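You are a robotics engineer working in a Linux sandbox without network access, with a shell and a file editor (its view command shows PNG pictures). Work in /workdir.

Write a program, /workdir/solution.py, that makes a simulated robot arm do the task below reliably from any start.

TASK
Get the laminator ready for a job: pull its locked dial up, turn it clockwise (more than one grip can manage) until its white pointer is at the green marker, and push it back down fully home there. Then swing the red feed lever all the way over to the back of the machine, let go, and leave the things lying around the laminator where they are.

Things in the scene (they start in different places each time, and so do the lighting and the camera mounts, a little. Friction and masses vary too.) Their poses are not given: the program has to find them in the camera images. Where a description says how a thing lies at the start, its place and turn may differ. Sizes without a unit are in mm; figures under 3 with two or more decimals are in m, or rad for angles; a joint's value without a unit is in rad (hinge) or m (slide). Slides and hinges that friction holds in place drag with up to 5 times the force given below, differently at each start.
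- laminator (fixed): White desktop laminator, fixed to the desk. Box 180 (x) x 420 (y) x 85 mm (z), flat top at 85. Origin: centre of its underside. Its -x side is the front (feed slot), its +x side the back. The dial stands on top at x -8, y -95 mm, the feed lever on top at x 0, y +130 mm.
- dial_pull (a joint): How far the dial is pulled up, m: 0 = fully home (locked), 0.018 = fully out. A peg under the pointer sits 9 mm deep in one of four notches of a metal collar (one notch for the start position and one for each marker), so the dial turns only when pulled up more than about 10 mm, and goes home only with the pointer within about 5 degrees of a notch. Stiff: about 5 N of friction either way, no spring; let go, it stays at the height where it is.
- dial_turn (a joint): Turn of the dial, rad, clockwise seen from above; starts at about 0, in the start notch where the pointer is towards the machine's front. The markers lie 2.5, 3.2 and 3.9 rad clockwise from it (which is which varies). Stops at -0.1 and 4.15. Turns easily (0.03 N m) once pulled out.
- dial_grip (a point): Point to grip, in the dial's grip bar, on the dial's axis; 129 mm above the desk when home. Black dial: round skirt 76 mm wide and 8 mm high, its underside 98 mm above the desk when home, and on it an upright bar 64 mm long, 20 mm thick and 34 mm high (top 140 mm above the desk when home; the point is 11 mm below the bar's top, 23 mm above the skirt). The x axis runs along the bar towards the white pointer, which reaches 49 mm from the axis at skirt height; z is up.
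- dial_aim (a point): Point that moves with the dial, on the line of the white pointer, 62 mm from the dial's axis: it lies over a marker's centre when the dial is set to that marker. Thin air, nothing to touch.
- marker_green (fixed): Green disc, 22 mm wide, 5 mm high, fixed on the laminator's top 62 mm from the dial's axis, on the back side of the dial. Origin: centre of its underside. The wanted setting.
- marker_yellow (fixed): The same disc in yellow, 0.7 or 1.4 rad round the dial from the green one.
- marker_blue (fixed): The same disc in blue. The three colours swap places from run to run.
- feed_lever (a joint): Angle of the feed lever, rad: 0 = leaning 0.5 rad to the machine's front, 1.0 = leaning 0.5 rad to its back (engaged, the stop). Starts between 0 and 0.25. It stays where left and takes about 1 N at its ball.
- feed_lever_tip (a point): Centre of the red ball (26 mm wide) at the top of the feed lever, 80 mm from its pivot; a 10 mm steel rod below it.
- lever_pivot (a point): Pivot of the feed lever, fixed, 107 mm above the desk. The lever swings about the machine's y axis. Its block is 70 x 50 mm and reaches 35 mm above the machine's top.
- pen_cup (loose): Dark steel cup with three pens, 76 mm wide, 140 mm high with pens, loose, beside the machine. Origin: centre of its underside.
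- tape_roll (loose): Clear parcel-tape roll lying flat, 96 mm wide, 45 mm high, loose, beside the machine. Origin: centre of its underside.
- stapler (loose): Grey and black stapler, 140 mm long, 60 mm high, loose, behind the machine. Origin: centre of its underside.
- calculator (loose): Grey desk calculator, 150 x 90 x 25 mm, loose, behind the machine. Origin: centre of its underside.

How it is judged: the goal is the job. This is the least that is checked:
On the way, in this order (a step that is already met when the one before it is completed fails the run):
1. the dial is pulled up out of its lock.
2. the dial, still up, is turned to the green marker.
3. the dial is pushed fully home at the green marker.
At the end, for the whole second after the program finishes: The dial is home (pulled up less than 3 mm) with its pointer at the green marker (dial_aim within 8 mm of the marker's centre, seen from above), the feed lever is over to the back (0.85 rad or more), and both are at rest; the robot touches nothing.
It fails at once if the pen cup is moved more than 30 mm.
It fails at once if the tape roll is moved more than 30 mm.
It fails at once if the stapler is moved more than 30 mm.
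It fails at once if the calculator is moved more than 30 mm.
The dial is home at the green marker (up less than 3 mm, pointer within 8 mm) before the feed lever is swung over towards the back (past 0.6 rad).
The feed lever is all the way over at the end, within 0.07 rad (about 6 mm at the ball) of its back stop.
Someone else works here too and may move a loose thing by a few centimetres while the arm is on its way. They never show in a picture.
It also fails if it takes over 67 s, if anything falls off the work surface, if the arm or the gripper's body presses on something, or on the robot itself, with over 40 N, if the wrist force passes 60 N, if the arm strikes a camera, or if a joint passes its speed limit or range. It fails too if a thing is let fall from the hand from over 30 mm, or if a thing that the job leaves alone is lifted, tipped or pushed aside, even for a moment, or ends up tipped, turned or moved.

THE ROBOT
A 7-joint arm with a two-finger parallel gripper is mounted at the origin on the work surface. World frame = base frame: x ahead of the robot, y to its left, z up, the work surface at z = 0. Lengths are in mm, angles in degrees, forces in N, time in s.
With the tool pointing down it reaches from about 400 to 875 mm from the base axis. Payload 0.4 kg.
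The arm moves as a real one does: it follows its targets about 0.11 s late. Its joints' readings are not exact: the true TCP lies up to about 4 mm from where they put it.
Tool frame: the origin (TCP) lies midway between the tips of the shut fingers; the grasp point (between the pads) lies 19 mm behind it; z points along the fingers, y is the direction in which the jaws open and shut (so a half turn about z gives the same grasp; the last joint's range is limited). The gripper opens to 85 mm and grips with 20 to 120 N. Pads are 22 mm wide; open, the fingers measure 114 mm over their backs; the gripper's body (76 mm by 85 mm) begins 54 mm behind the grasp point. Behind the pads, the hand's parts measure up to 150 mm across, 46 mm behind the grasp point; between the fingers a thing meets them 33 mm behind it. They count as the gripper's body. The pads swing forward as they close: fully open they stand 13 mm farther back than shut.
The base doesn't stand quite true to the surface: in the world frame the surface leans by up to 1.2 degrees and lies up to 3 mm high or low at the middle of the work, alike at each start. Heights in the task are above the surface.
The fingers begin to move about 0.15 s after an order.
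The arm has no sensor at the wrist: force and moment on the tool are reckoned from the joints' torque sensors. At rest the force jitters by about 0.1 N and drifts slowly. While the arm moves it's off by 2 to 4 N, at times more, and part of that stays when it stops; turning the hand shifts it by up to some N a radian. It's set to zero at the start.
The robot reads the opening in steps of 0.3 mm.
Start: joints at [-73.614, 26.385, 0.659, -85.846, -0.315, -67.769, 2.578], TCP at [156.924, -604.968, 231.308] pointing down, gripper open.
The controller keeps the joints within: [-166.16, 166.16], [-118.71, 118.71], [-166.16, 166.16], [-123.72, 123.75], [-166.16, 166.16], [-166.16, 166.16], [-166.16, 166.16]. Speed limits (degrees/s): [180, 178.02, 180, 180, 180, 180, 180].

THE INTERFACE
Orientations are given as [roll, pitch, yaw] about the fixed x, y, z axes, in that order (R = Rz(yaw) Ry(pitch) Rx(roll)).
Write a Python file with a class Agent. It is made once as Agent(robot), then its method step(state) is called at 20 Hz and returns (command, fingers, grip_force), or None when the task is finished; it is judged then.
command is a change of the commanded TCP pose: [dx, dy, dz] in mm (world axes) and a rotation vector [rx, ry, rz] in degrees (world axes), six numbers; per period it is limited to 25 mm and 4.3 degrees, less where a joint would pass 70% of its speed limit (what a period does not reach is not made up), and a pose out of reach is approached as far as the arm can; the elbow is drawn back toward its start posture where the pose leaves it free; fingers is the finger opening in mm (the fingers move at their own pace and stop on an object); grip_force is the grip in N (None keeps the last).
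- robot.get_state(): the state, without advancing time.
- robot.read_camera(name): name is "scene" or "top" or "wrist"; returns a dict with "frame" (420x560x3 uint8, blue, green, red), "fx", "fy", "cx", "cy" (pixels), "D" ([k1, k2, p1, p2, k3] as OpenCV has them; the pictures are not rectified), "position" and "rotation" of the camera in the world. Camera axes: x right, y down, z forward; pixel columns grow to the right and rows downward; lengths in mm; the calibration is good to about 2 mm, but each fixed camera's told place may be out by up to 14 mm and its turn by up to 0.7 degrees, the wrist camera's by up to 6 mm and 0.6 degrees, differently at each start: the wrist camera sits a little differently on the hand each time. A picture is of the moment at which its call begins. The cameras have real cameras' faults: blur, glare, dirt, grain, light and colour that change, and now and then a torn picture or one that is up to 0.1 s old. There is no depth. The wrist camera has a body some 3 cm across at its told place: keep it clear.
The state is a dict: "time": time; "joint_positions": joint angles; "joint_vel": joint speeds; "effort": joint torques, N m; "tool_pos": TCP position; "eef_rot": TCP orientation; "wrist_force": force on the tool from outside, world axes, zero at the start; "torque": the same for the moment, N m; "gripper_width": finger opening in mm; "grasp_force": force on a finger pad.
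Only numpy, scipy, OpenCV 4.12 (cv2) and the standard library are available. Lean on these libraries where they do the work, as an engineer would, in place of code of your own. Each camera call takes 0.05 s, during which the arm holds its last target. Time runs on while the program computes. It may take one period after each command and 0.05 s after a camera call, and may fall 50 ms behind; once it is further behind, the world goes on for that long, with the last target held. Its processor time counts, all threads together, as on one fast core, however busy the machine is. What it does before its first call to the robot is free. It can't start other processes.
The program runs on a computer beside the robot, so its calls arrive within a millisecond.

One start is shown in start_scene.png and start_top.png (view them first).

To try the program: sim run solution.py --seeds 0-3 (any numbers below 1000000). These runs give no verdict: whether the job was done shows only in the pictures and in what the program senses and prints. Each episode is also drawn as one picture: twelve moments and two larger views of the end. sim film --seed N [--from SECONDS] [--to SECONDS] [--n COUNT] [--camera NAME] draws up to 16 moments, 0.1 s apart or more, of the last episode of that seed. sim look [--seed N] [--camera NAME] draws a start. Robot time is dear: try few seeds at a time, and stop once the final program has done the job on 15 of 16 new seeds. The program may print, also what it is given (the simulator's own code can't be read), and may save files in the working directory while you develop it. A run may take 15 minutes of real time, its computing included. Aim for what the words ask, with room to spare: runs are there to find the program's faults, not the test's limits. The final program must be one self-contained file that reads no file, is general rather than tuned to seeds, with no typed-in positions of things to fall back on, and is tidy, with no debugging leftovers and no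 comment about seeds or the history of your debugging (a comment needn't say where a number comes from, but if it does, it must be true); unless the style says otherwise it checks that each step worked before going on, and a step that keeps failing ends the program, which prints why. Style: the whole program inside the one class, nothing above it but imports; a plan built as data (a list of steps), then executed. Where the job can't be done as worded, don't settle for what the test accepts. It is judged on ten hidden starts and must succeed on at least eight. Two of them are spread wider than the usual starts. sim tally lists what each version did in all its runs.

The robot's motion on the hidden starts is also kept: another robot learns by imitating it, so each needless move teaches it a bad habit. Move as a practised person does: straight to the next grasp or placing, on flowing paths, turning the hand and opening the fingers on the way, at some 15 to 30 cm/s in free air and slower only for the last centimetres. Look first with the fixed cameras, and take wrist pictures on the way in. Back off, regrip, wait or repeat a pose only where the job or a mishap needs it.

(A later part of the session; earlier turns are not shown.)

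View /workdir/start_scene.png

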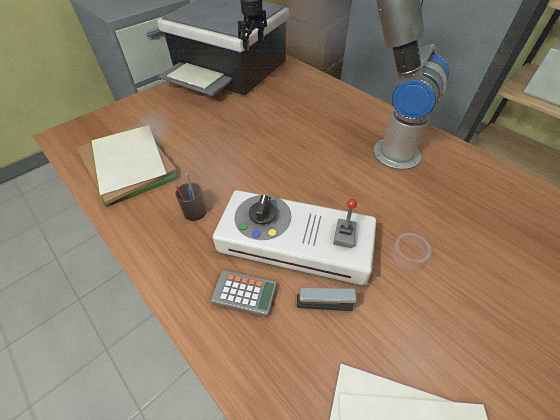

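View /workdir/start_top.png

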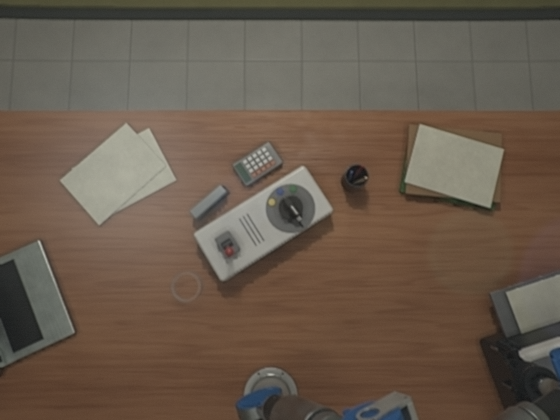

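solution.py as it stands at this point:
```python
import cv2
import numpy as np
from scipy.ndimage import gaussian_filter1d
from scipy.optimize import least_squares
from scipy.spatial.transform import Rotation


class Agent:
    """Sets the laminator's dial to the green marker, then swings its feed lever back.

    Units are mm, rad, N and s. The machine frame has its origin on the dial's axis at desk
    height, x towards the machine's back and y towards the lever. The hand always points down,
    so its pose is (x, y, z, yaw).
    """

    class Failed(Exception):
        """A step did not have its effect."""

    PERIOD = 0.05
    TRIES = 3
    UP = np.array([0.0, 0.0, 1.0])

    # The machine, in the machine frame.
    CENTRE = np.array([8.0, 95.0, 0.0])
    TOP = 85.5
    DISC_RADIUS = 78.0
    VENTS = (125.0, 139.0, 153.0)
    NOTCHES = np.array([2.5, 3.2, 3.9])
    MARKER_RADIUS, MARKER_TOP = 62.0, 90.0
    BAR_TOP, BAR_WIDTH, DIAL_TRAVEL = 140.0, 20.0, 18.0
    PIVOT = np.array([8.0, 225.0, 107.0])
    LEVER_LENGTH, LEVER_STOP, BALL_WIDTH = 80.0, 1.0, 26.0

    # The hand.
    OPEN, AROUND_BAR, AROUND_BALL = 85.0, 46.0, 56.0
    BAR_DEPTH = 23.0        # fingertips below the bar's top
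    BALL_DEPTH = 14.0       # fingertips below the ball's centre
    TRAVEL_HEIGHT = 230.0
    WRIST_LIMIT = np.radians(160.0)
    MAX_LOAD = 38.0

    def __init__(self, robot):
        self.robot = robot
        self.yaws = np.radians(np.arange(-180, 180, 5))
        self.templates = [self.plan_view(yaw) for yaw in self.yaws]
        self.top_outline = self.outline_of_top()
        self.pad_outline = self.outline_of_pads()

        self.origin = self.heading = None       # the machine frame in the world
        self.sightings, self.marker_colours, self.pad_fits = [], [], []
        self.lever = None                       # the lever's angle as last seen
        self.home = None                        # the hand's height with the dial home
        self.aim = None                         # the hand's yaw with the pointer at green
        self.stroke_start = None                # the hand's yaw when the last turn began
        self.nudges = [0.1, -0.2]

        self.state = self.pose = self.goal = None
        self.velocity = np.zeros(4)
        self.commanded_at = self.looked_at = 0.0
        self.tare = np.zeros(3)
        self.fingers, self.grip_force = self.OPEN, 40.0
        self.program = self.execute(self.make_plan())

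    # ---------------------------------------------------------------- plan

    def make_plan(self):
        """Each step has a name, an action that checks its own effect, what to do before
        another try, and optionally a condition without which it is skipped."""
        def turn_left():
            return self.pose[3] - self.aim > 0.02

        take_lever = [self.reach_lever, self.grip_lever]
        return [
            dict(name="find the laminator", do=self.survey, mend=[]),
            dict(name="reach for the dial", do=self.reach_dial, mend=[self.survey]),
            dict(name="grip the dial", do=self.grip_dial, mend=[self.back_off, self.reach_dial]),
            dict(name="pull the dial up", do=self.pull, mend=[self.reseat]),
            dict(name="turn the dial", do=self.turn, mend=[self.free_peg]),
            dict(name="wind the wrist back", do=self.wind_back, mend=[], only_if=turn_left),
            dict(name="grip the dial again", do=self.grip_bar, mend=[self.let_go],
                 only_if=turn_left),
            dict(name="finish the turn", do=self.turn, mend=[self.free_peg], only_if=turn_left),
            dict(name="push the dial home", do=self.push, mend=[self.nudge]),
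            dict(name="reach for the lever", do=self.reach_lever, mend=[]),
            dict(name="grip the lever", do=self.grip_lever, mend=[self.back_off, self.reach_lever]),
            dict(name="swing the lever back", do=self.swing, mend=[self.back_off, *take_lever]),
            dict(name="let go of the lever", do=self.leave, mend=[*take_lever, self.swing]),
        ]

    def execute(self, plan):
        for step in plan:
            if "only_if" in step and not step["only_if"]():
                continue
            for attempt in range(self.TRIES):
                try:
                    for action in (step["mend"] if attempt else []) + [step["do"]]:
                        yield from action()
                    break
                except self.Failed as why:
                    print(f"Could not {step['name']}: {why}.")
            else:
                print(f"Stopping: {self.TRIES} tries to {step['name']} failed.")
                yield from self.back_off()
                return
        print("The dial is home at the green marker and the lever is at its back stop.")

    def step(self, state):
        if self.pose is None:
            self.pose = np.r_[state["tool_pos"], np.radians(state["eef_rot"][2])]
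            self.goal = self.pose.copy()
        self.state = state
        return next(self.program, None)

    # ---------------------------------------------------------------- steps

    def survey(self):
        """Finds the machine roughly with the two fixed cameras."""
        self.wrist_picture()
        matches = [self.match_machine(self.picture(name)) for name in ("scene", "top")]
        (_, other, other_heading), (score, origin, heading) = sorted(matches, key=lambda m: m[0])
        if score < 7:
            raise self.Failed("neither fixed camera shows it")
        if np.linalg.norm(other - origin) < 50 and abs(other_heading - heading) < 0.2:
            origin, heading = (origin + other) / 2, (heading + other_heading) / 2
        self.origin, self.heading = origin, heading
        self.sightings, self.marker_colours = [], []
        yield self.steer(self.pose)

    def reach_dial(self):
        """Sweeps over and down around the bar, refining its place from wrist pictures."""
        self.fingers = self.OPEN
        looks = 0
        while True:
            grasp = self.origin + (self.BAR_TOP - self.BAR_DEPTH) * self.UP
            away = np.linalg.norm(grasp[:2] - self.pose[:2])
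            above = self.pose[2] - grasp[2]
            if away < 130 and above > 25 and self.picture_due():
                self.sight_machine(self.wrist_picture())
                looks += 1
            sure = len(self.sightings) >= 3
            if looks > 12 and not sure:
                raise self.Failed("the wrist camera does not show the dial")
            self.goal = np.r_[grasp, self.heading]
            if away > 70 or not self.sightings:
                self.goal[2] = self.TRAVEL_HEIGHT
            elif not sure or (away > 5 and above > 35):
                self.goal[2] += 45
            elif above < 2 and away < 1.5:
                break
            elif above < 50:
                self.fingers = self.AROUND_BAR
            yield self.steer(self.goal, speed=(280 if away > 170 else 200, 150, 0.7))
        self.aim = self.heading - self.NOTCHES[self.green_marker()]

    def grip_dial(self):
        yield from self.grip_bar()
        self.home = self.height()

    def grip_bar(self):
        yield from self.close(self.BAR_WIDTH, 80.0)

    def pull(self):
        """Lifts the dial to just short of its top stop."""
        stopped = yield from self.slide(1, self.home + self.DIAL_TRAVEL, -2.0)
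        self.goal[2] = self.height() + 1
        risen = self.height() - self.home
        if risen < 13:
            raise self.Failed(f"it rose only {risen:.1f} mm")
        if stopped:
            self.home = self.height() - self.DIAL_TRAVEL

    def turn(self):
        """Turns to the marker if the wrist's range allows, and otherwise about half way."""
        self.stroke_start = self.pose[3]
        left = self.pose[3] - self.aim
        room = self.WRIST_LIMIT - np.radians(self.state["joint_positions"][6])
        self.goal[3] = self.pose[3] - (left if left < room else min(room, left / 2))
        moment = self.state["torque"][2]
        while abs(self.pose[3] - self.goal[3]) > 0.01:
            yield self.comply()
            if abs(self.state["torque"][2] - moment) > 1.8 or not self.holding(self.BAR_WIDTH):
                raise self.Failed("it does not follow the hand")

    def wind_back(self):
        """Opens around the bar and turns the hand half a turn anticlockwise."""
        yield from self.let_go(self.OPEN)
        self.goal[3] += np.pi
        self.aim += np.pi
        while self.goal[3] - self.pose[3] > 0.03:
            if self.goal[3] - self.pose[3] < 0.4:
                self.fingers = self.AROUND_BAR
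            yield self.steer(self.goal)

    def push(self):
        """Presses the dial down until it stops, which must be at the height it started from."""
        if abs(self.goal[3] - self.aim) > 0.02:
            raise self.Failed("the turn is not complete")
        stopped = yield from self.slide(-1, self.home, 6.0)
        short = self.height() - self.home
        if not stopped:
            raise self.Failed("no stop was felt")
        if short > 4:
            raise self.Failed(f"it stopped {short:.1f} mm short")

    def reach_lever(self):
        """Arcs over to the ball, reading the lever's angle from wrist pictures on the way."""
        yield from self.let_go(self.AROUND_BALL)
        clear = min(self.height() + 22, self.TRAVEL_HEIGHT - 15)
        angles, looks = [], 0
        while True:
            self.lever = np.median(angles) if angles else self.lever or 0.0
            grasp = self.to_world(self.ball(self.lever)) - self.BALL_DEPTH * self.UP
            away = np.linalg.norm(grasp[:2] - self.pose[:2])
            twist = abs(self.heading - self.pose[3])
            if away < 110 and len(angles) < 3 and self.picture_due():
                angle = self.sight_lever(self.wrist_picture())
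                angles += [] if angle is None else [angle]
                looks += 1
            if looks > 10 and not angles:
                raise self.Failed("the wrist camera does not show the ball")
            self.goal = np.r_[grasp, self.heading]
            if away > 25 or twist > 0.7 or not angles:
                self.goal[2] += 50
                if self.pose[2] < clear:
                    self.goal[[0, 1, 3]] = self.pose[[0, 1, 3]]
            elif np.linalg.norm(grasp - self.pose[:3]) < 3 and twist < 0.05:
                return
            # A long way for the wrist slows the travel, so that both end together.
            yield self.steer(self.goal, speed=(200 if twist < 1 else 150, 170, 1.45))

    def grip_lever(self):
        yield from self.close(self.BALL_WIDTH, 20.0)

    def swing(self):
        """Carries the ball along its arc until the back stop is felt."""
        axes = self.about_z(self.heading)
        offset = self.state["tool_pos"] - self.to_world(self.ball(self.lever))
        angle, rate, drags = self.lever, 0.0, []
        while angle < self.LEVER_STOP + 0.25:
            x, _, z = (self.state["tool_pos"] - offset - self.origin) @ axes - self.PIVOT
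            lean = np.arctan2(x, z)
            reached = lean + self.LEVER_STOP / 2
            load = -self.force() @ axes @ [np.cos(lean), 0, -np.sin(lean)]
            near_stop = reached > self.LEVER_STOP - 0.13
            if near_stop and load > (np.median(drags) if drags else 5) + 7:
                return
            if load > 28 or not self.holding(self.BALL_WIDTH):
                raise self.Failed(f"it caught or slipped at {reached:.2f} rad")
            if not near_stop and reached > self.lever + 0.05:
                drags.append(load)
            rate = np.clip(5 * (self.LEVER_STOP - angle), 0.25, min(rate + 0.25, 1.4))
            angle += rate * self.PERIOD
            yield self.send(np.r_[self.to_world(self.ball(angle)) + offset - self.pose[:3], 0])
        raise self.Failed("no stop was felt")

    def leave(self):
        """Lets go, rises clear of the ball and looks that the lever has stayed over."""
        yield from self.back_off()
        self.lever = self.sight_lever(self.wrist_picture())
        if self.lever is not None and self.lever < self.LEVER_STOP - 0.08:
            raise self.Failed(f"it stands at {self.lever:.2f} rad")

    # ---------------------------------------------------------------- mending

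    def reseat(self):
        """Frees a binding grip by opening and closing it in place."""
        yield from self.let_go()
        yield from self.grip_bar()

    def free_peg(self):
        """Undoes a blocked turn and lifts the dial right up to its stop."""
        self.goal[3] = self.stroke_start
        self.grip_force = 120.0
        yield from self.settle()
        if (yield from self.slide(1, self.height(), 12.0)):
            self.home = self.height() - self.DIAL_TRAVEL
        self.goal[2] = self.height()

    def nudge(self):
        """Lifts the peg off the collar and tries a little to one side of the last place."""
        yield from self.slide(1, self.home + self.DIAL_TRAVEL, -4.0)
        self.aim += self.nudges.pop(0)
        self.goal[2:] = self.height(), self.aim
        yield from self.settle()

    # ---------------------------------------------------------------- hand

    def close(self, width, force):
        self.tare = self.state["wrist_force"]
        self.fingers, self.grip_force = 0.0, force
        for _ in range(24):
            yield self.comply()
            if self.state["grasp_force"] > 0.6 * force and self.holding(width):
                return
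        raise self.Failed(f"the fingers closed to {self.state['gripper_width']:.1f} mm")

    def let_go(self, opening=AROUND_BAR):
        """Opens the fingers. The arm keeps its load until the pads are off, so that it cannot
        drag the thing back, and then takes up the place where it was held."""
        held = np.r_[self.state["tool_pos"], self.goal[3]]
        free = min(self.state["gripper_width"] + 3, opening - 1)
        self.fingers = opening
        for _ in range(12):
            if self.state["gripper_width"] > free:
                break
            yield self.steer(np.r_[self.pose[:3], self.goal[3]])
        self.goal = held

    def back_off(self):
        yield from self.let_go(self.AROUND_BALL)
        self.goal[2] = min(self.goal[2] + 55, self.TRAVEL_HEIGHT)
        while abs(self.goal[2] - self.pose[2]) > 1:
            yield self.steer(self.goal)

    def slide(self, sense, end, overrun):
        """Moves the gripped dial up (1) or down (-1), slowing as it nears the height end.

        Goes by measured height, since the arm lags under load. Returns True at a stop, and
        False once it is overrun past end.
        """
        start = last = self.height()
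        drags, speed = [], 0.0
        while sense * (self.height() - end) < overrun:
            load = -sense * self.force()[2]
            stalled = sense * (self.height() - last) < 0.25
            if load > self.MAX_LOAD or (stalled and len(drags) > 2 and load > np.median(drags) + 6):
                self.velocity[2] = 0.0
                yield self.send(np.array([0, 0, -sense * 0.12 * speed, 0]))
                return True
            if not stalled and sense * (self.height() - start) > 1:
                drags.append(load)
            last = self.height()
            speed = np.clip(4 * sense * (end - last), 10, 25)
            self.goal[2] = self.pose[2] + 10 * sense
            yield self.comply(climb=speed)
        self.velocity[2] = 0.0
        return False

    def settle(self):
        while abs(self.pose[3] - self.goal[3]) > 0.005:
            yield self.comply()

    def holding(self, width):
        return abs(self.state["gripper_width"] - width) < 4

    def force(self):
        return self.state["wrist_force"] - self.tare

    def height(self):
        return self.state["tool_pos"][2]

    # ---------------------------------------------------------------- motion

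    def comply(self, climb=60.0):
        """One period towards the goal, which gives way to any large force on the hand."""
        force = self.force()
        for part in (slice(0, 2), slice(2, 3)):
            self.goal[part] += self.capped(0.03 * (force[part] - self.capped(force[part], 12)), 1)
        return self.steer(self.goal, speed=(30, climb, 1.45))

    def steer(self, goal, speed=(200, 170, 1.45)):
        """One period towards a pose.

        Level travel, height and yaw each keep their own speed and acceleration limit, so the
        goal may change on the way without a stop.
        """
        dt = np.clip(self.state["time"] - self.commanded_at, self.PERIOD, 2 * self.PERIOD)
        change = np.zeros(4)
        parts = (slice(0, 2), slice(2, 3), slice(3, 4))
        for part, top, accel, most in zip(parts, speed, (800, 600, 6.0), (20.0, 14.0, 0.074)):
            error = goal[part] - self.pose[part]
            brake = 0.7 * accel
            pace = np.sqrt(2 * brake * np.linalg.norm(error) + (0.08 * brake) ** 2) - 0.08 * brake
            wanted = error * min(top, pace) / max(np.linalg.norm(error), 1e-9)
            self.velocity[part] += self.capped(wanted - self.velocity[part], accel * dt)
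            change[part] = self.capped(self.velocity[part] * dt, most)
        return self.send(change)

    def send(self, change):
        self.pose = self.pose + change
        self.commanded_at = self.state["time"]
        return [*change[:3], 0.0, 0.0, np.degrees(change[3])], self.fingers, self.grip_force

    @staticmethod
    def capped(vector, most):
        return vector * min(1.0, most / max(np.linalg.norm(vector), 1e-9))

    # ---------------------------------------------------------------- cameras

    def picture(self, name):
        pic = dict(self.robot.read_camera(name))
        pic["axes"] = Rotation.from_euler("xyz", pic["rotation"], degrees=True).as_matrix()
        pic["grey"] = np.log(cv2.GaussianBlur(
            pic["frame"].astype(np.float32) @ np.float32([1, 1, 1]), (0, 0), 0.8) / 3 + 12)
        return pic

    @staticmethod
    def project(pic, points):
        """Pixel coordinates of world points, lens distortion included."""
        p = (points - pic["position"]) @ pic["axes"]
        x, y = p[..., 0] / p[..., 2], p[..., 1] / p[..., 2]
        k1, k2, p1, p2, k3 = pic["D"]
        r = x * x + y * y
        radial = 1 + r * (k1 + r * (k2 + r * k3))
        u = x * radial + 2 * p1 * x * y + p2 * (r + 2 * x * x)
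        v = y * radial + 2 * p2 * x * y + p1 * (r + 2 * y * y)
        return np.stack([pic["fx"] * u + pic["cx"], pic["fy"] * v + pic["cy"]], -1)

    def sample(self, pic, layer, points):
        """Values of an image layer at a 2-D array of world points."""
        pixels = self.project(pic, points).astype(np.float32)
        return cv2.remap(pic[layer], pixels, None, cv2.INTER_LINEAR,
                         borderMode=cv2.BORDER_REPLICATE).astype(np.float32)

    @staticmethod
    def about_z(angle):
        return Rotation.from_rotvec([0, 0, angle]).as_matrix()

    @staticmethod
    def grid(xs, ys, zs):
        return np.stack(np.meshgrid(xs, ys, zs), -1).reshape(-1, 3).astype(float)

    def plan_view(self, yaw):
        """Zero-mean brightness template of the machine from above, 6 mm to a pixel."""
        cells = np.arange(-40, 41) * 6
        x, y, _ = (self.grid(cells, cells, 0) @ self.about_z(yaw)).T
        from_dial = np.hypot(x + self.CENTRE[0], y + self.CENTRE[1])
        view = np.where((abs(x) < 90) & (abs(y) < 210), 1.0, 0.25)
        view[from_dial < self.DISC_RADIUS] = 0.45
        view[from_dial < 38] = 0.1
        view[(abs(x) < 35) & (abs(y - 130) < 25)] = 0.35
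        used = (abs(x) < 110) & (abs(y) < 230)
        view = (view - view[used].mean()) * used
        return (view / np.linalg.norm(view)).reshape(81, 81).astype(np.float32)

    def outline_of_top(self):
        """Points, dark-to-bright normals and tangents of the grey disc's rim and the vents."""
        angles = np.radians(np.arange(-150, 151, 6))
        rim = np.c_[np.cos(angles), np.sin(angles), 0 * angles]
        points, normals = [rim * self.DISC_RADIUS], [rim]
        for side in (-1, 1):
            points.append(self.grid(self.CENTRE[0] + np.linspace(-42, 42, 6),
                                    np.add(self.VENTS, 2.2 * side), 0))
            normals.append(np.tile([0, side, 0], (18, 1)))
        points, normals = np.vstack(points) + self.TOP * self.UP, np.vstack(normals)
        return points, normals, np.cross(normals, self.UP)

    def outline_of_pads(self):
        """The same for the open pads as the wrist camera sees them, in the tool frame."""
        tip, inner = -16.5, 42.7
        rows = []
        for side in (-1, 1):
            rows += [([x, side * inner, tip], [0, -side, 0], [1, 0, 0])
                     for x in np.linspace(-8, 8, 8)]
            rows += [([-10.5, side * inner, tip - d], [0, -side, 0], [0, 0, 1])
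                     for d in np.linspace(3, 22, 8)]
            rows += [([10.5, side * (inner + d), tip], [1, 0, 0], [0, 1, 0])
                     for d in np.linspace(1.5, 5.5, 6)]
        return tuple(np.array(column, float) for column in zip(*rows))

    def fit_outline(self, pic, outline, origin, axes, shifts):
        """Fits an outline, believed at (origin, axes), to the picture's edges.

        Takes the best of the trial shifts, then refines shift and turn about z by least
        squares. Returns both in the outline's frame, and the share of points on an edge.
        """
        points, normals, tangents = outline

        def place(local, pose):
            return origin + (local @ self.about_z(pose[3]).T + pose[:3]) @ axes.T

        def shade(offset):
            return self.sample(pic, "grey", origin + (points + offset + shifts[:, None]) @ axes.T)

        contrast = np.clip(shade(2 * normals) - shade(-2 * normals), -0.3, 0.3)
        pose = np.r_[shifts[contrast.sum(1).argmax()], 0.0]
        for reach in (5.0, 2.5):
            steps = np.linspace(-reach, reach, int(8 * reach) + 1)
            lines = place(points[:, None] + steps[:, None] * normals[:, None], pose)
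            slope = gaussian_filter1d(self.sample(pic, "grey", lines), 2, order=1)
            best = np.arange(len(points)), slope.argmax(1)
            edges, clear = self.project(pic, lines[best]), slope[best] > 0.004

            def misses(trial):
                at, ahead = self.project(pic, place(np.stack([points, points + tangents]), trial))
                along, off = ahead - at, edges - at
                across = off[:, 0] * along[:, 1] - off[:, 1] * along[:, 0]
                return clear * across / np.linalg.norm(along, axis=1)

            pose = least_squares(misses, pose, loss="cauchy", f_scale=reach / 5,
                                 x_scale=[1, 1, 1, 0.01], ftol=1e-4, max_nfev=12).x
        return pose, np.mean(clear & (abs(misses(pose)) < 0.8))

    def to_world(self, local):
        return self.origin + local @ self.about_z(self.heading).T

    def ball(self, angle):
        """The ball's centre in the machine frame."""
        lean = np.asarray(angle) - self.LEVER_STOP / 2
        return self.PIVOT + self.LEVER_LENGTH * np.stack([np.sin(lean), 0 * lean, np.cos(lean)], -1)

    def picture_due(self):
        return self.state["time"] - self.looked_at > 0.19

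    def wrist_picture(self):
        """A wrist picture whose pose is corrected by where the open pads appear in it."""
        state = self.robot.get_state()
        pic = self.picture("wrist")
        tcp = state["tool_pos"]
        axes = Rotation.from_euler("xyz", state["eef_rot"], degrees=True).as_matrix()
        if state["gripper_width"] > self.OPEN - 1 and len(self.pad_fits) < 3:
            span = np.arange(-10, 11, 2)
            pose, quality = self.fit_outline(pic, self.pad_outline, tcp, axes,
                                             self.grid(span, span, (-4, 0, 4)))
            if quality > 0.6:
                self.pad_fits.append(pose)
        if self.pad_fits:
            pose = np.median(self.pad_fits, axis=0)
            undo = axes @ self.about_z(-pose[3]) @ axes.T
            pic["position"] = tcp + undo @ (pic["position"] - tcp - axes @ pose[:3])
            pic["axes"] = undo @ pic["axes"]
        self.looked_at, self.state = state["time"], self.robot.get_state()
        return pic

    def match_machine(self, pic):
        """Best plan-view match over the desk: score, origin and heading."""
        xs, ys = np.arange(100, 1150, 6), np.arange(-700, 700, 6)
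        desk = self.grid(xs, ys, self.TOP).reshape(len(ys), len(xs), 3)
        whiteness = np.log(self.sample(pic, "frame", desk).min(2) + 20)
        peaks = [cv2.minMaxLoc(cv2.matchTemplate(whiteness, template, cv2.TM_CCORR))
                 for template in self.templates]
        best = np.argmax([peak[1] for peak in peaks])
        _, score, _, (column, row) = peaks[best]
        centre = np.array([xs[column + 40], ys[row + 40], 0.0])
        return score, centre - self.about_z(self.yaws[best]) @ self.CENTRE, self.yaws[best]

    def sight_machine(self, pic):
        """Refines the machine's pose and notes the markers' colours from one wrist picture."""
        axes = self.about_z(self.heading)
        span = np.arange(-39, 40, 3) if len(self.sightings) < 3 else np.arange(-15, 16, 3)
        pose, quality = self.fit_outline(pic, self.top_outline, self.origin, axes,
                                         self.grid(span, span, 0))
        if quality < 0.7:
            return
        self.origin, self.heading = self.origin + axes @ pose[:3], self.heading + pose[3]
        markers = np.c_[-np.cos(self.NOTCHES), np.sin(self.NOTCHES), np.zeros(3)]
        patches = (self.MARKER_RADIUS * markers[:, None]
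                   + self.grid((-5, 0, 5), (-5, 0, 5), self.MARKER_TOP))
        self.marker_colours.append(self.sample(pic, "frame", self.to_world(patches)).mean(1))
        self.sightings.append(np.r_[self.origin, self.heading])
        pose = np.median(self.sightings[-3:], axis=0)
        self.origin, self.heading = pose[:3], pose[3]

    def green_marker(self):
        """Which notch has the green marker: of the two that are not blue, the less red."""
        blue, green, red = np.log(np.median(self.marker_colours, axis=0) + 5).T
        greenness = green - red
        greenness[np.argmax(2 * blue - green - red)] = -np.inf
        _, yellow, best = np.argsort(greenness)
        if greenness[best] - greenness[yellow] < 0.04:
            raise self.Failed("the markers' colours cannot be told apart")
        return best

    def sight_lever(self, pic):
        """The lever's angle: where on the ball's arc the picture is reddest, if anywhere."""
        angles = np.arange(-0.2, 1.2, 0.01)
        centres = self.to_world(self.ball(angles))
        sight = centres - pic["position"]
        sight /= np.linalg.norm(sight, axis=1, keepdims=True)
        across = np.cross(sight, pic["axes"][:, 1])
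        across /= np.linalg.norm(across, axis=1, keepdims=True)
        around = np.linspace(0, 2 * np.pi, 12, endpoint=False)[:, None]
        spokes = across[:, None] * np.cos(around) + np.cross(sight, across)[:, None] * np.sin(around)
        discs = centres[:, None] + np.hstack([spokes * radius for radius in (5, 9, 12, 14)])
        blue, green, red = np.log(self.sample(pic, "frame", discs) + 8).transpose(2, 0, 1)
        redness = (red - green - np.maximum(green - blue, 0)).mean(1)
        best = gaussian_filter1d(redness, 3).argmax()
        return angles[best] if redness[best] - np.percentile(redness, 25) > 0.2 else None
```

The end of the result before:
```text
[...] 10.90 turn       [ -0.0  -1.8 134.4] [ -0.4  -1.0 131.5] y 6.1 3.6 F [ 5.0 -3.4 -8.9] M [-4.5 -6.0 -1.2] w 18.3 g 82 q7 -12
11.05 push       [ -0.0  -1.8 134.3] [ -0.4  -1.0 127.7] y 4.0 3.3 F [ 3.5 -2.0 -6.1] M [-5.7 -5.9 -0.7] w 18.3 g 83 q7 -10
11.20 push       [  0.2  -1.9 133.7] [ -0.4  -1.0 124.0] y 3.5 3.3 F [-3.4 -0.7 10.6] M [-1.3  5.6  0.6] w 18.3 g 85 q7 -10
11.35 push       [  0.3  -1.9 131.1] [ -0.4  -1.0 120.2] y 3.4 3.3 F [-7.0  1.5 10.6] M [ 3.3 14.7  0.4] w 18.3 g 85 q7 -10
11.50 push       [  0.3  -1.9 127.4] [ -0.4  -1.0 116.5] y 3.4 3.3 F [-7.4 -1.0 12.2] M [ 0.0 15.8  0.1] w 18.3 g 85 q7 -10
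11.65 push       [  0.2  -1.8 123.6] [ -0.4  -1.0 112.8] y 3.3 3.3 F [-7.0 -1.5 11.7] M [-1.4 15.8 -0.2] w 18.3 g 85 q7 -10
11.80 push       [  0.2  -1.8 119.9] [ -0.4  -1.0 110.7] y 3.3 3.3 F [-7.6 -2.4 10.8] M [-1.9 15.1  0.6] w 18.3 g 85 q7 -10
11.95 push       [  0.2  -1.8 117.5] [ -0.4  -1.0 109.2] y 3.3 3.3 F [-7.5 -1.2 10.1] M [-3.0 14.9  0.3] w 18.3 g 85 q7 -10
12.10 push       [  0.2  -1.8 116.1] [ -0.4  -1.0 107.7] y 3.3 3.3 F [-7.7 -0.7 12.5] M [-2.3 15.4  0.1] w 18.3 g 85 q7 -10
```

```bash
cd /workdir; cat > dev/lv.py <<'E'
import pickle,sys,glob,numpy as np,cv2
sys.path.insert(0,'.')
from solution import Agent
A=Agent(None); rows=[]
for t in sys.argv[1:]:
    D=pickle.load(open(f'data/{t}.pkl','rb')); A.origin,A.heading=D['origin'],D['heading']; row=[]
    for n,ph,st,p in [x for x in D['pics'] if x[0]=='wrist' and x[1] in('reach_lever','leave')][:4]:
        im=(255*(p['frame']/p['frame'].max())**.7).astype(np.uint8)
        for u in A.project(p,A.to_world(A.ball(np.arange(0,1.01,.1)))): cv2.circle(im,tuple(int(k) for k in u),1,(0,255,0),-1)
        cv2.putText(im,str(A.sight_lever(p))[:5],(5,20),0,.7,(255,255,0),2); row.append(im)
    rows.append(np.hstack(row+[0*im]*(4-len(row))))
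cv2.imwrite('dev/r.png',np.vstack(rows))
E
python3 dev/lv.py r9243_3619 r9090_3670 r9031_3314
```

View /workdir/dev/r.png

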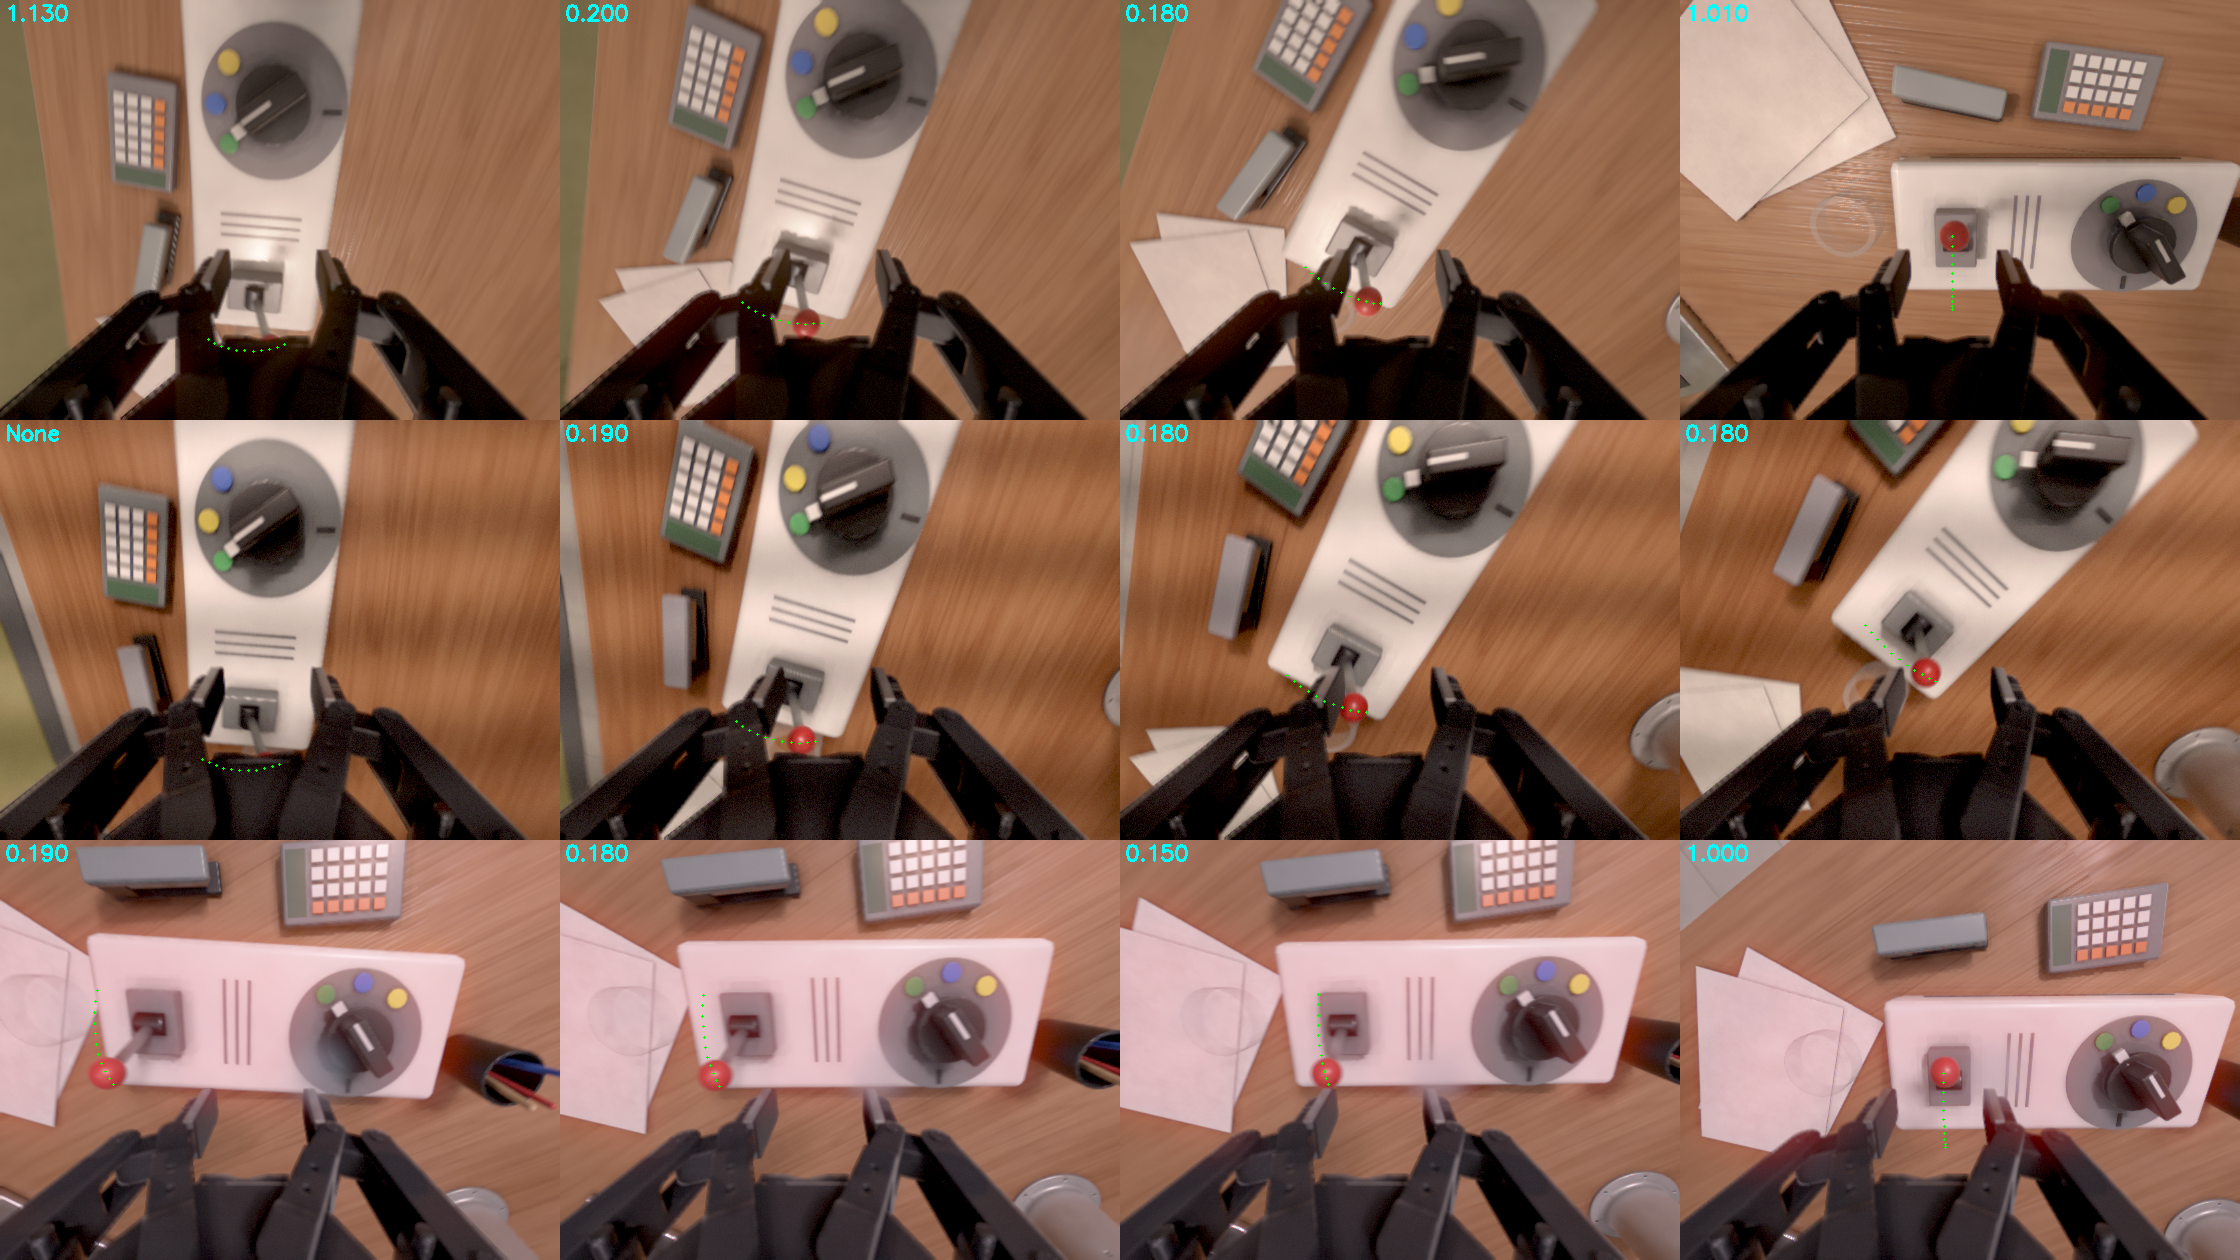

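```bash
cd /workdir; python3 - <<'E'
s=open('solution.py').read()
def rep(a,b):
    global s
    assert s.count(a)==1,(s.count(a),a)
    s=s.replace(a,b)
rep('''        self.home = None                        # the hand's height with the dial home
''','''        self.home = None                        # the hand's height with the dial home
        self.lift = 0.0                         # how far up the dial was when last let go
''')
rep('''            dict(name="grip the dial", do=self.grip_dial, mend=[self.back_off, self.reach_dial]),''','''            dict(name="grip the dial", do=self.grip_dial, mend=[self.back_off, self.reach_dial]),''')
rep('do=self.grip_bar, mend=[self.let_go]','do=self.grip_dial, mend=[self.let_go]')
rep('''        yield from self.grip_bar()
        self.home = self.height()

    def grip_bar(self):
        yield from self.close(self.BAR_WIDTH, 80.0)
''','''        yield from self.close(self.BAR_WIDTH, 80.0)
        self.home = self.height() - self.lift
''')
rep('''self.home + self.DIAL_TRAVEL, -2.0)
        self.goal[2] = self.height() + 1
''','''self.home + self.DIAL_TRAVEL, -2.5)
        self.goal[2] = self.height()
''')
rep('''        while abs(self.pose[3] - self.goal[3]) > 0.01:
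            yield self.comply()
''','''        while abs(self.pose[3] - self.goal[3]) > 0.01:
            self.goal[2] = max(self.goal[2], self.home + self.DIAL_TRAVEL - 4)
            yield self.comply()
''')
rep('''        yield from self.let_go(self.OPEN)
''','''        self.lift = self.height() - self.home
        yield from self.let_go(self.OPEN)
''')
rep('''        yield from self.let_go()
        yield from self.grip_bar()
''','''        self.lift = self.height() - self.home
        yield from self.let_go()
        yield from self.grip_dial()
''')
rep('''        drag the thing back, and then takes up the place where it was held."""
        held = np.r_[self.state["tool_pos"], self.goal[3]]
''','''        drag the thing back, and then aims for the height at which it held it."""
        held = np.r_[self.pose[:2], self.height(), self.goal[3]]
''')
rep('''        angles, looks = [], 0
        while True:
            self.lever = np.median(angles) if angles else self.lever or 0.0
''','''        furthest = 0.4 if self.lever is None else self.LEVER_STOP + 0.2
        angles, looks = [], 0
        while True:
            self.lever = np.median(angles) if angles else 0.0
''')
rep('''            if away < 110 and len(angles) < 3 and self.picture_due():
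                angle = self.sight_lever(self.wrist_picture())
                angles += [] if angle is None else [angle]
''','''            if away < 110 and twist < 1.2 and len(angles) < 3 and self.picture_due():
                angle = self.sight_lever(self.wrist_picture())
                if angle is not None and angle < furthest:
                    angles.append(angle)
''')
rep('''        self.lever = self.sight_lever(self.wrist_picture())
        if self.lever is not None and self.lever < self.LEVER_STOP - 0.08:
            raise self.Failed(f"it stands at {self.lever:.2f} rad")
''','''        angle = self.sight_lever(self.wrist_picture())
        if angle is not None and angle < self.LEVER_STOP - 0.08:
            raise self.Failed(f"it stands at {angle:.2f} rad")
''')
rep('''            stalled = sense * (self.height() - last) < 0.25
            if load > self.MAX_LOAD or (stalled and len(drags) > 2 and load > np.median(drags) + 6):
                self.velocity[2] = 0.0
                yield self.send(np.array([0, 0, -sense * 0.12 * speed, 0]))
                return True
            if not stalled and sense * (self.height() - start) > 1:
                drags.append(load)
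            last = self.height()
            speed = np.clip(4 * sense * (end - last), 10, 25)
''','''            if load > self.MAX_LOAD or (len(drags) > 3 and load > np.median(drags[-8:]) + 6):
                self.velocity[2] = 0.0
                yield self.send(np.array([0, 0, -sense * 0.18 * speed, 0]))  # undo the arm's lag
                return True
            if sense * (self.height() - start) > 1:
                drags.append(load)
            speed = np.clip(3 * (sense * (end - self.height()) - 2.5), 7, 24)
''')
rep("start = last = self.height()","start = self.height()")
open('solution.py','w').write(s)
E
cat solution.py dev/tail.py > dev/run.py; sim run dev/run.py --seeds 0-5 | grep -v drawn
```

```text
seed 0: ran (15.15 s)
  peaks (forces smoothed over 0.04 s; joint_speed as a share of its limit): {'wrist_N': 26.48, 'joint_speed': 0.42}
  printed:
    The dial is home at the green marker and the lever is at its back stop.
    r9040_3546 org [561.0, -57.0, 2.0] hd 6.2 green 0 lever [-0.05, 0.0, -0.03, 0.97] p0.98 p0.91 t0.98 p0.89 t0.98 t1.00 t0.97 t0.95 t0.95
      up 16.5..16.7 end -0.0 rel -0.1 pullF -12 pushF 11/30 Mz 0.43 q7 -19..128 swingF 21
seed 1: ran (16.2 s)
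  peaks (forces smoothed over 0.04 s; joint_speed as a share of its limit): {'wrist_N': 24.18, 'joint_speed': 0.45}
  printed:
    The dial is home at the green marker and the lever is at its back stop.
    r9100_3357 org [555.0, -131.0, 1.0] hd 16.5 green 1 lever [0.02, 0.01, -0.01, 0.99] p0.80 p0.89 t0.99 p0.86 t1.00 t1.00 t1.00 t0.99
      up 16.3..16.4 end -0.0 rel 0.0 pullF -14 pushF 8/16 Mz 0.99 q7 -25..149 swingF 25
seed 2: ran (18.05 s)
  peaks (forces smoothed over 0.04 s; joint_speed as a share of its limit): {'wrist_N': 26.55, 'joint_speed': 0.45}
  printed:
    The dial is home at the green marker and the lever is at its back stop.
    r9206_3673 org [468.0, -131.0, 1.0] hd -14.2 green 1 lever [0.22, 0.2, 0.2, 1.01] p0.95 p1.00 t0.99 p0.95 t1.00 t1.00 t1.00 t1.00
      up 17.2..18.9 end 0.6 rel 0.6 pullF -30 pushF 12/23 Mz 0.30 q7 -83..88 swingF 24
seed 3: ran (19.5 s)
  peaks (forces smoothed over 0.04 s; joint_speed as a share of its limit): {'wrist_N': 28.55, 'joint_speed': 0.44}
  printed:
    The dial is home at the green marker and the lever is at its back stop.
    r9225_3536 org [553.0, -74.0, 2.0] hd 7.9 green 2 lever [0.15, 0.14, 0.16, 1.0] p0.77 p0.91 t1.00 p0.91 t1.00 t1.00 t1.00 t1.00
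      up 16.3..18.4 end -0.1 rel -0.2 pullF -27 pushF 10/26 Mz 0.19 q7 -75..92 swingF 23
seed 4: ran (18.0 s)
  peaks (forces smoothed over 0.04 s; joint_speed as a share of its limit): {'wrist_N': 29.65, 'joint_speed': 0.53}
  printed:
    The dial is home at the green marker and the lever is at its back stop.
    r9192_3763 org [547.0, -55.0, 1.0] hd -16.8 green 0 lever [0.21, 0.2, 0.21, 1.0] p0.75 p0.95 t1.00 p0.93 t1.00 t1.00 t1.00 t1.00 t0.97
      up 18.0..18.8 end 0.4 rel 0.3 pullF -30 pushF 12/21 Mz 0.75 q7 -88..82 swingF 20
seed 5: ran (19.15 s)
  peaks (forces smoothed over 0.04 s; joint_speed as a share of its limit): {'wrist_N': 28.47, 'joint_speed': 0.44}
  printed:
    The dial is home at the green marker and the lever is at its back stop.
    r9141_3475 org [615.0, -78.0, 0.0] hd 2.5 green 2 lever [0.1, 0.12, 0.08, 1.0] p0.75 p0.91 t1.00 p0.89 t1.00 t0.98 t0.98 t0.99 t0.98
      up 15.2..18.5 end 0.5 rel 0.4 pullF -30 pushF 8/26 Mz 1.91 q7 -67..98 swingF 23
6 run
```

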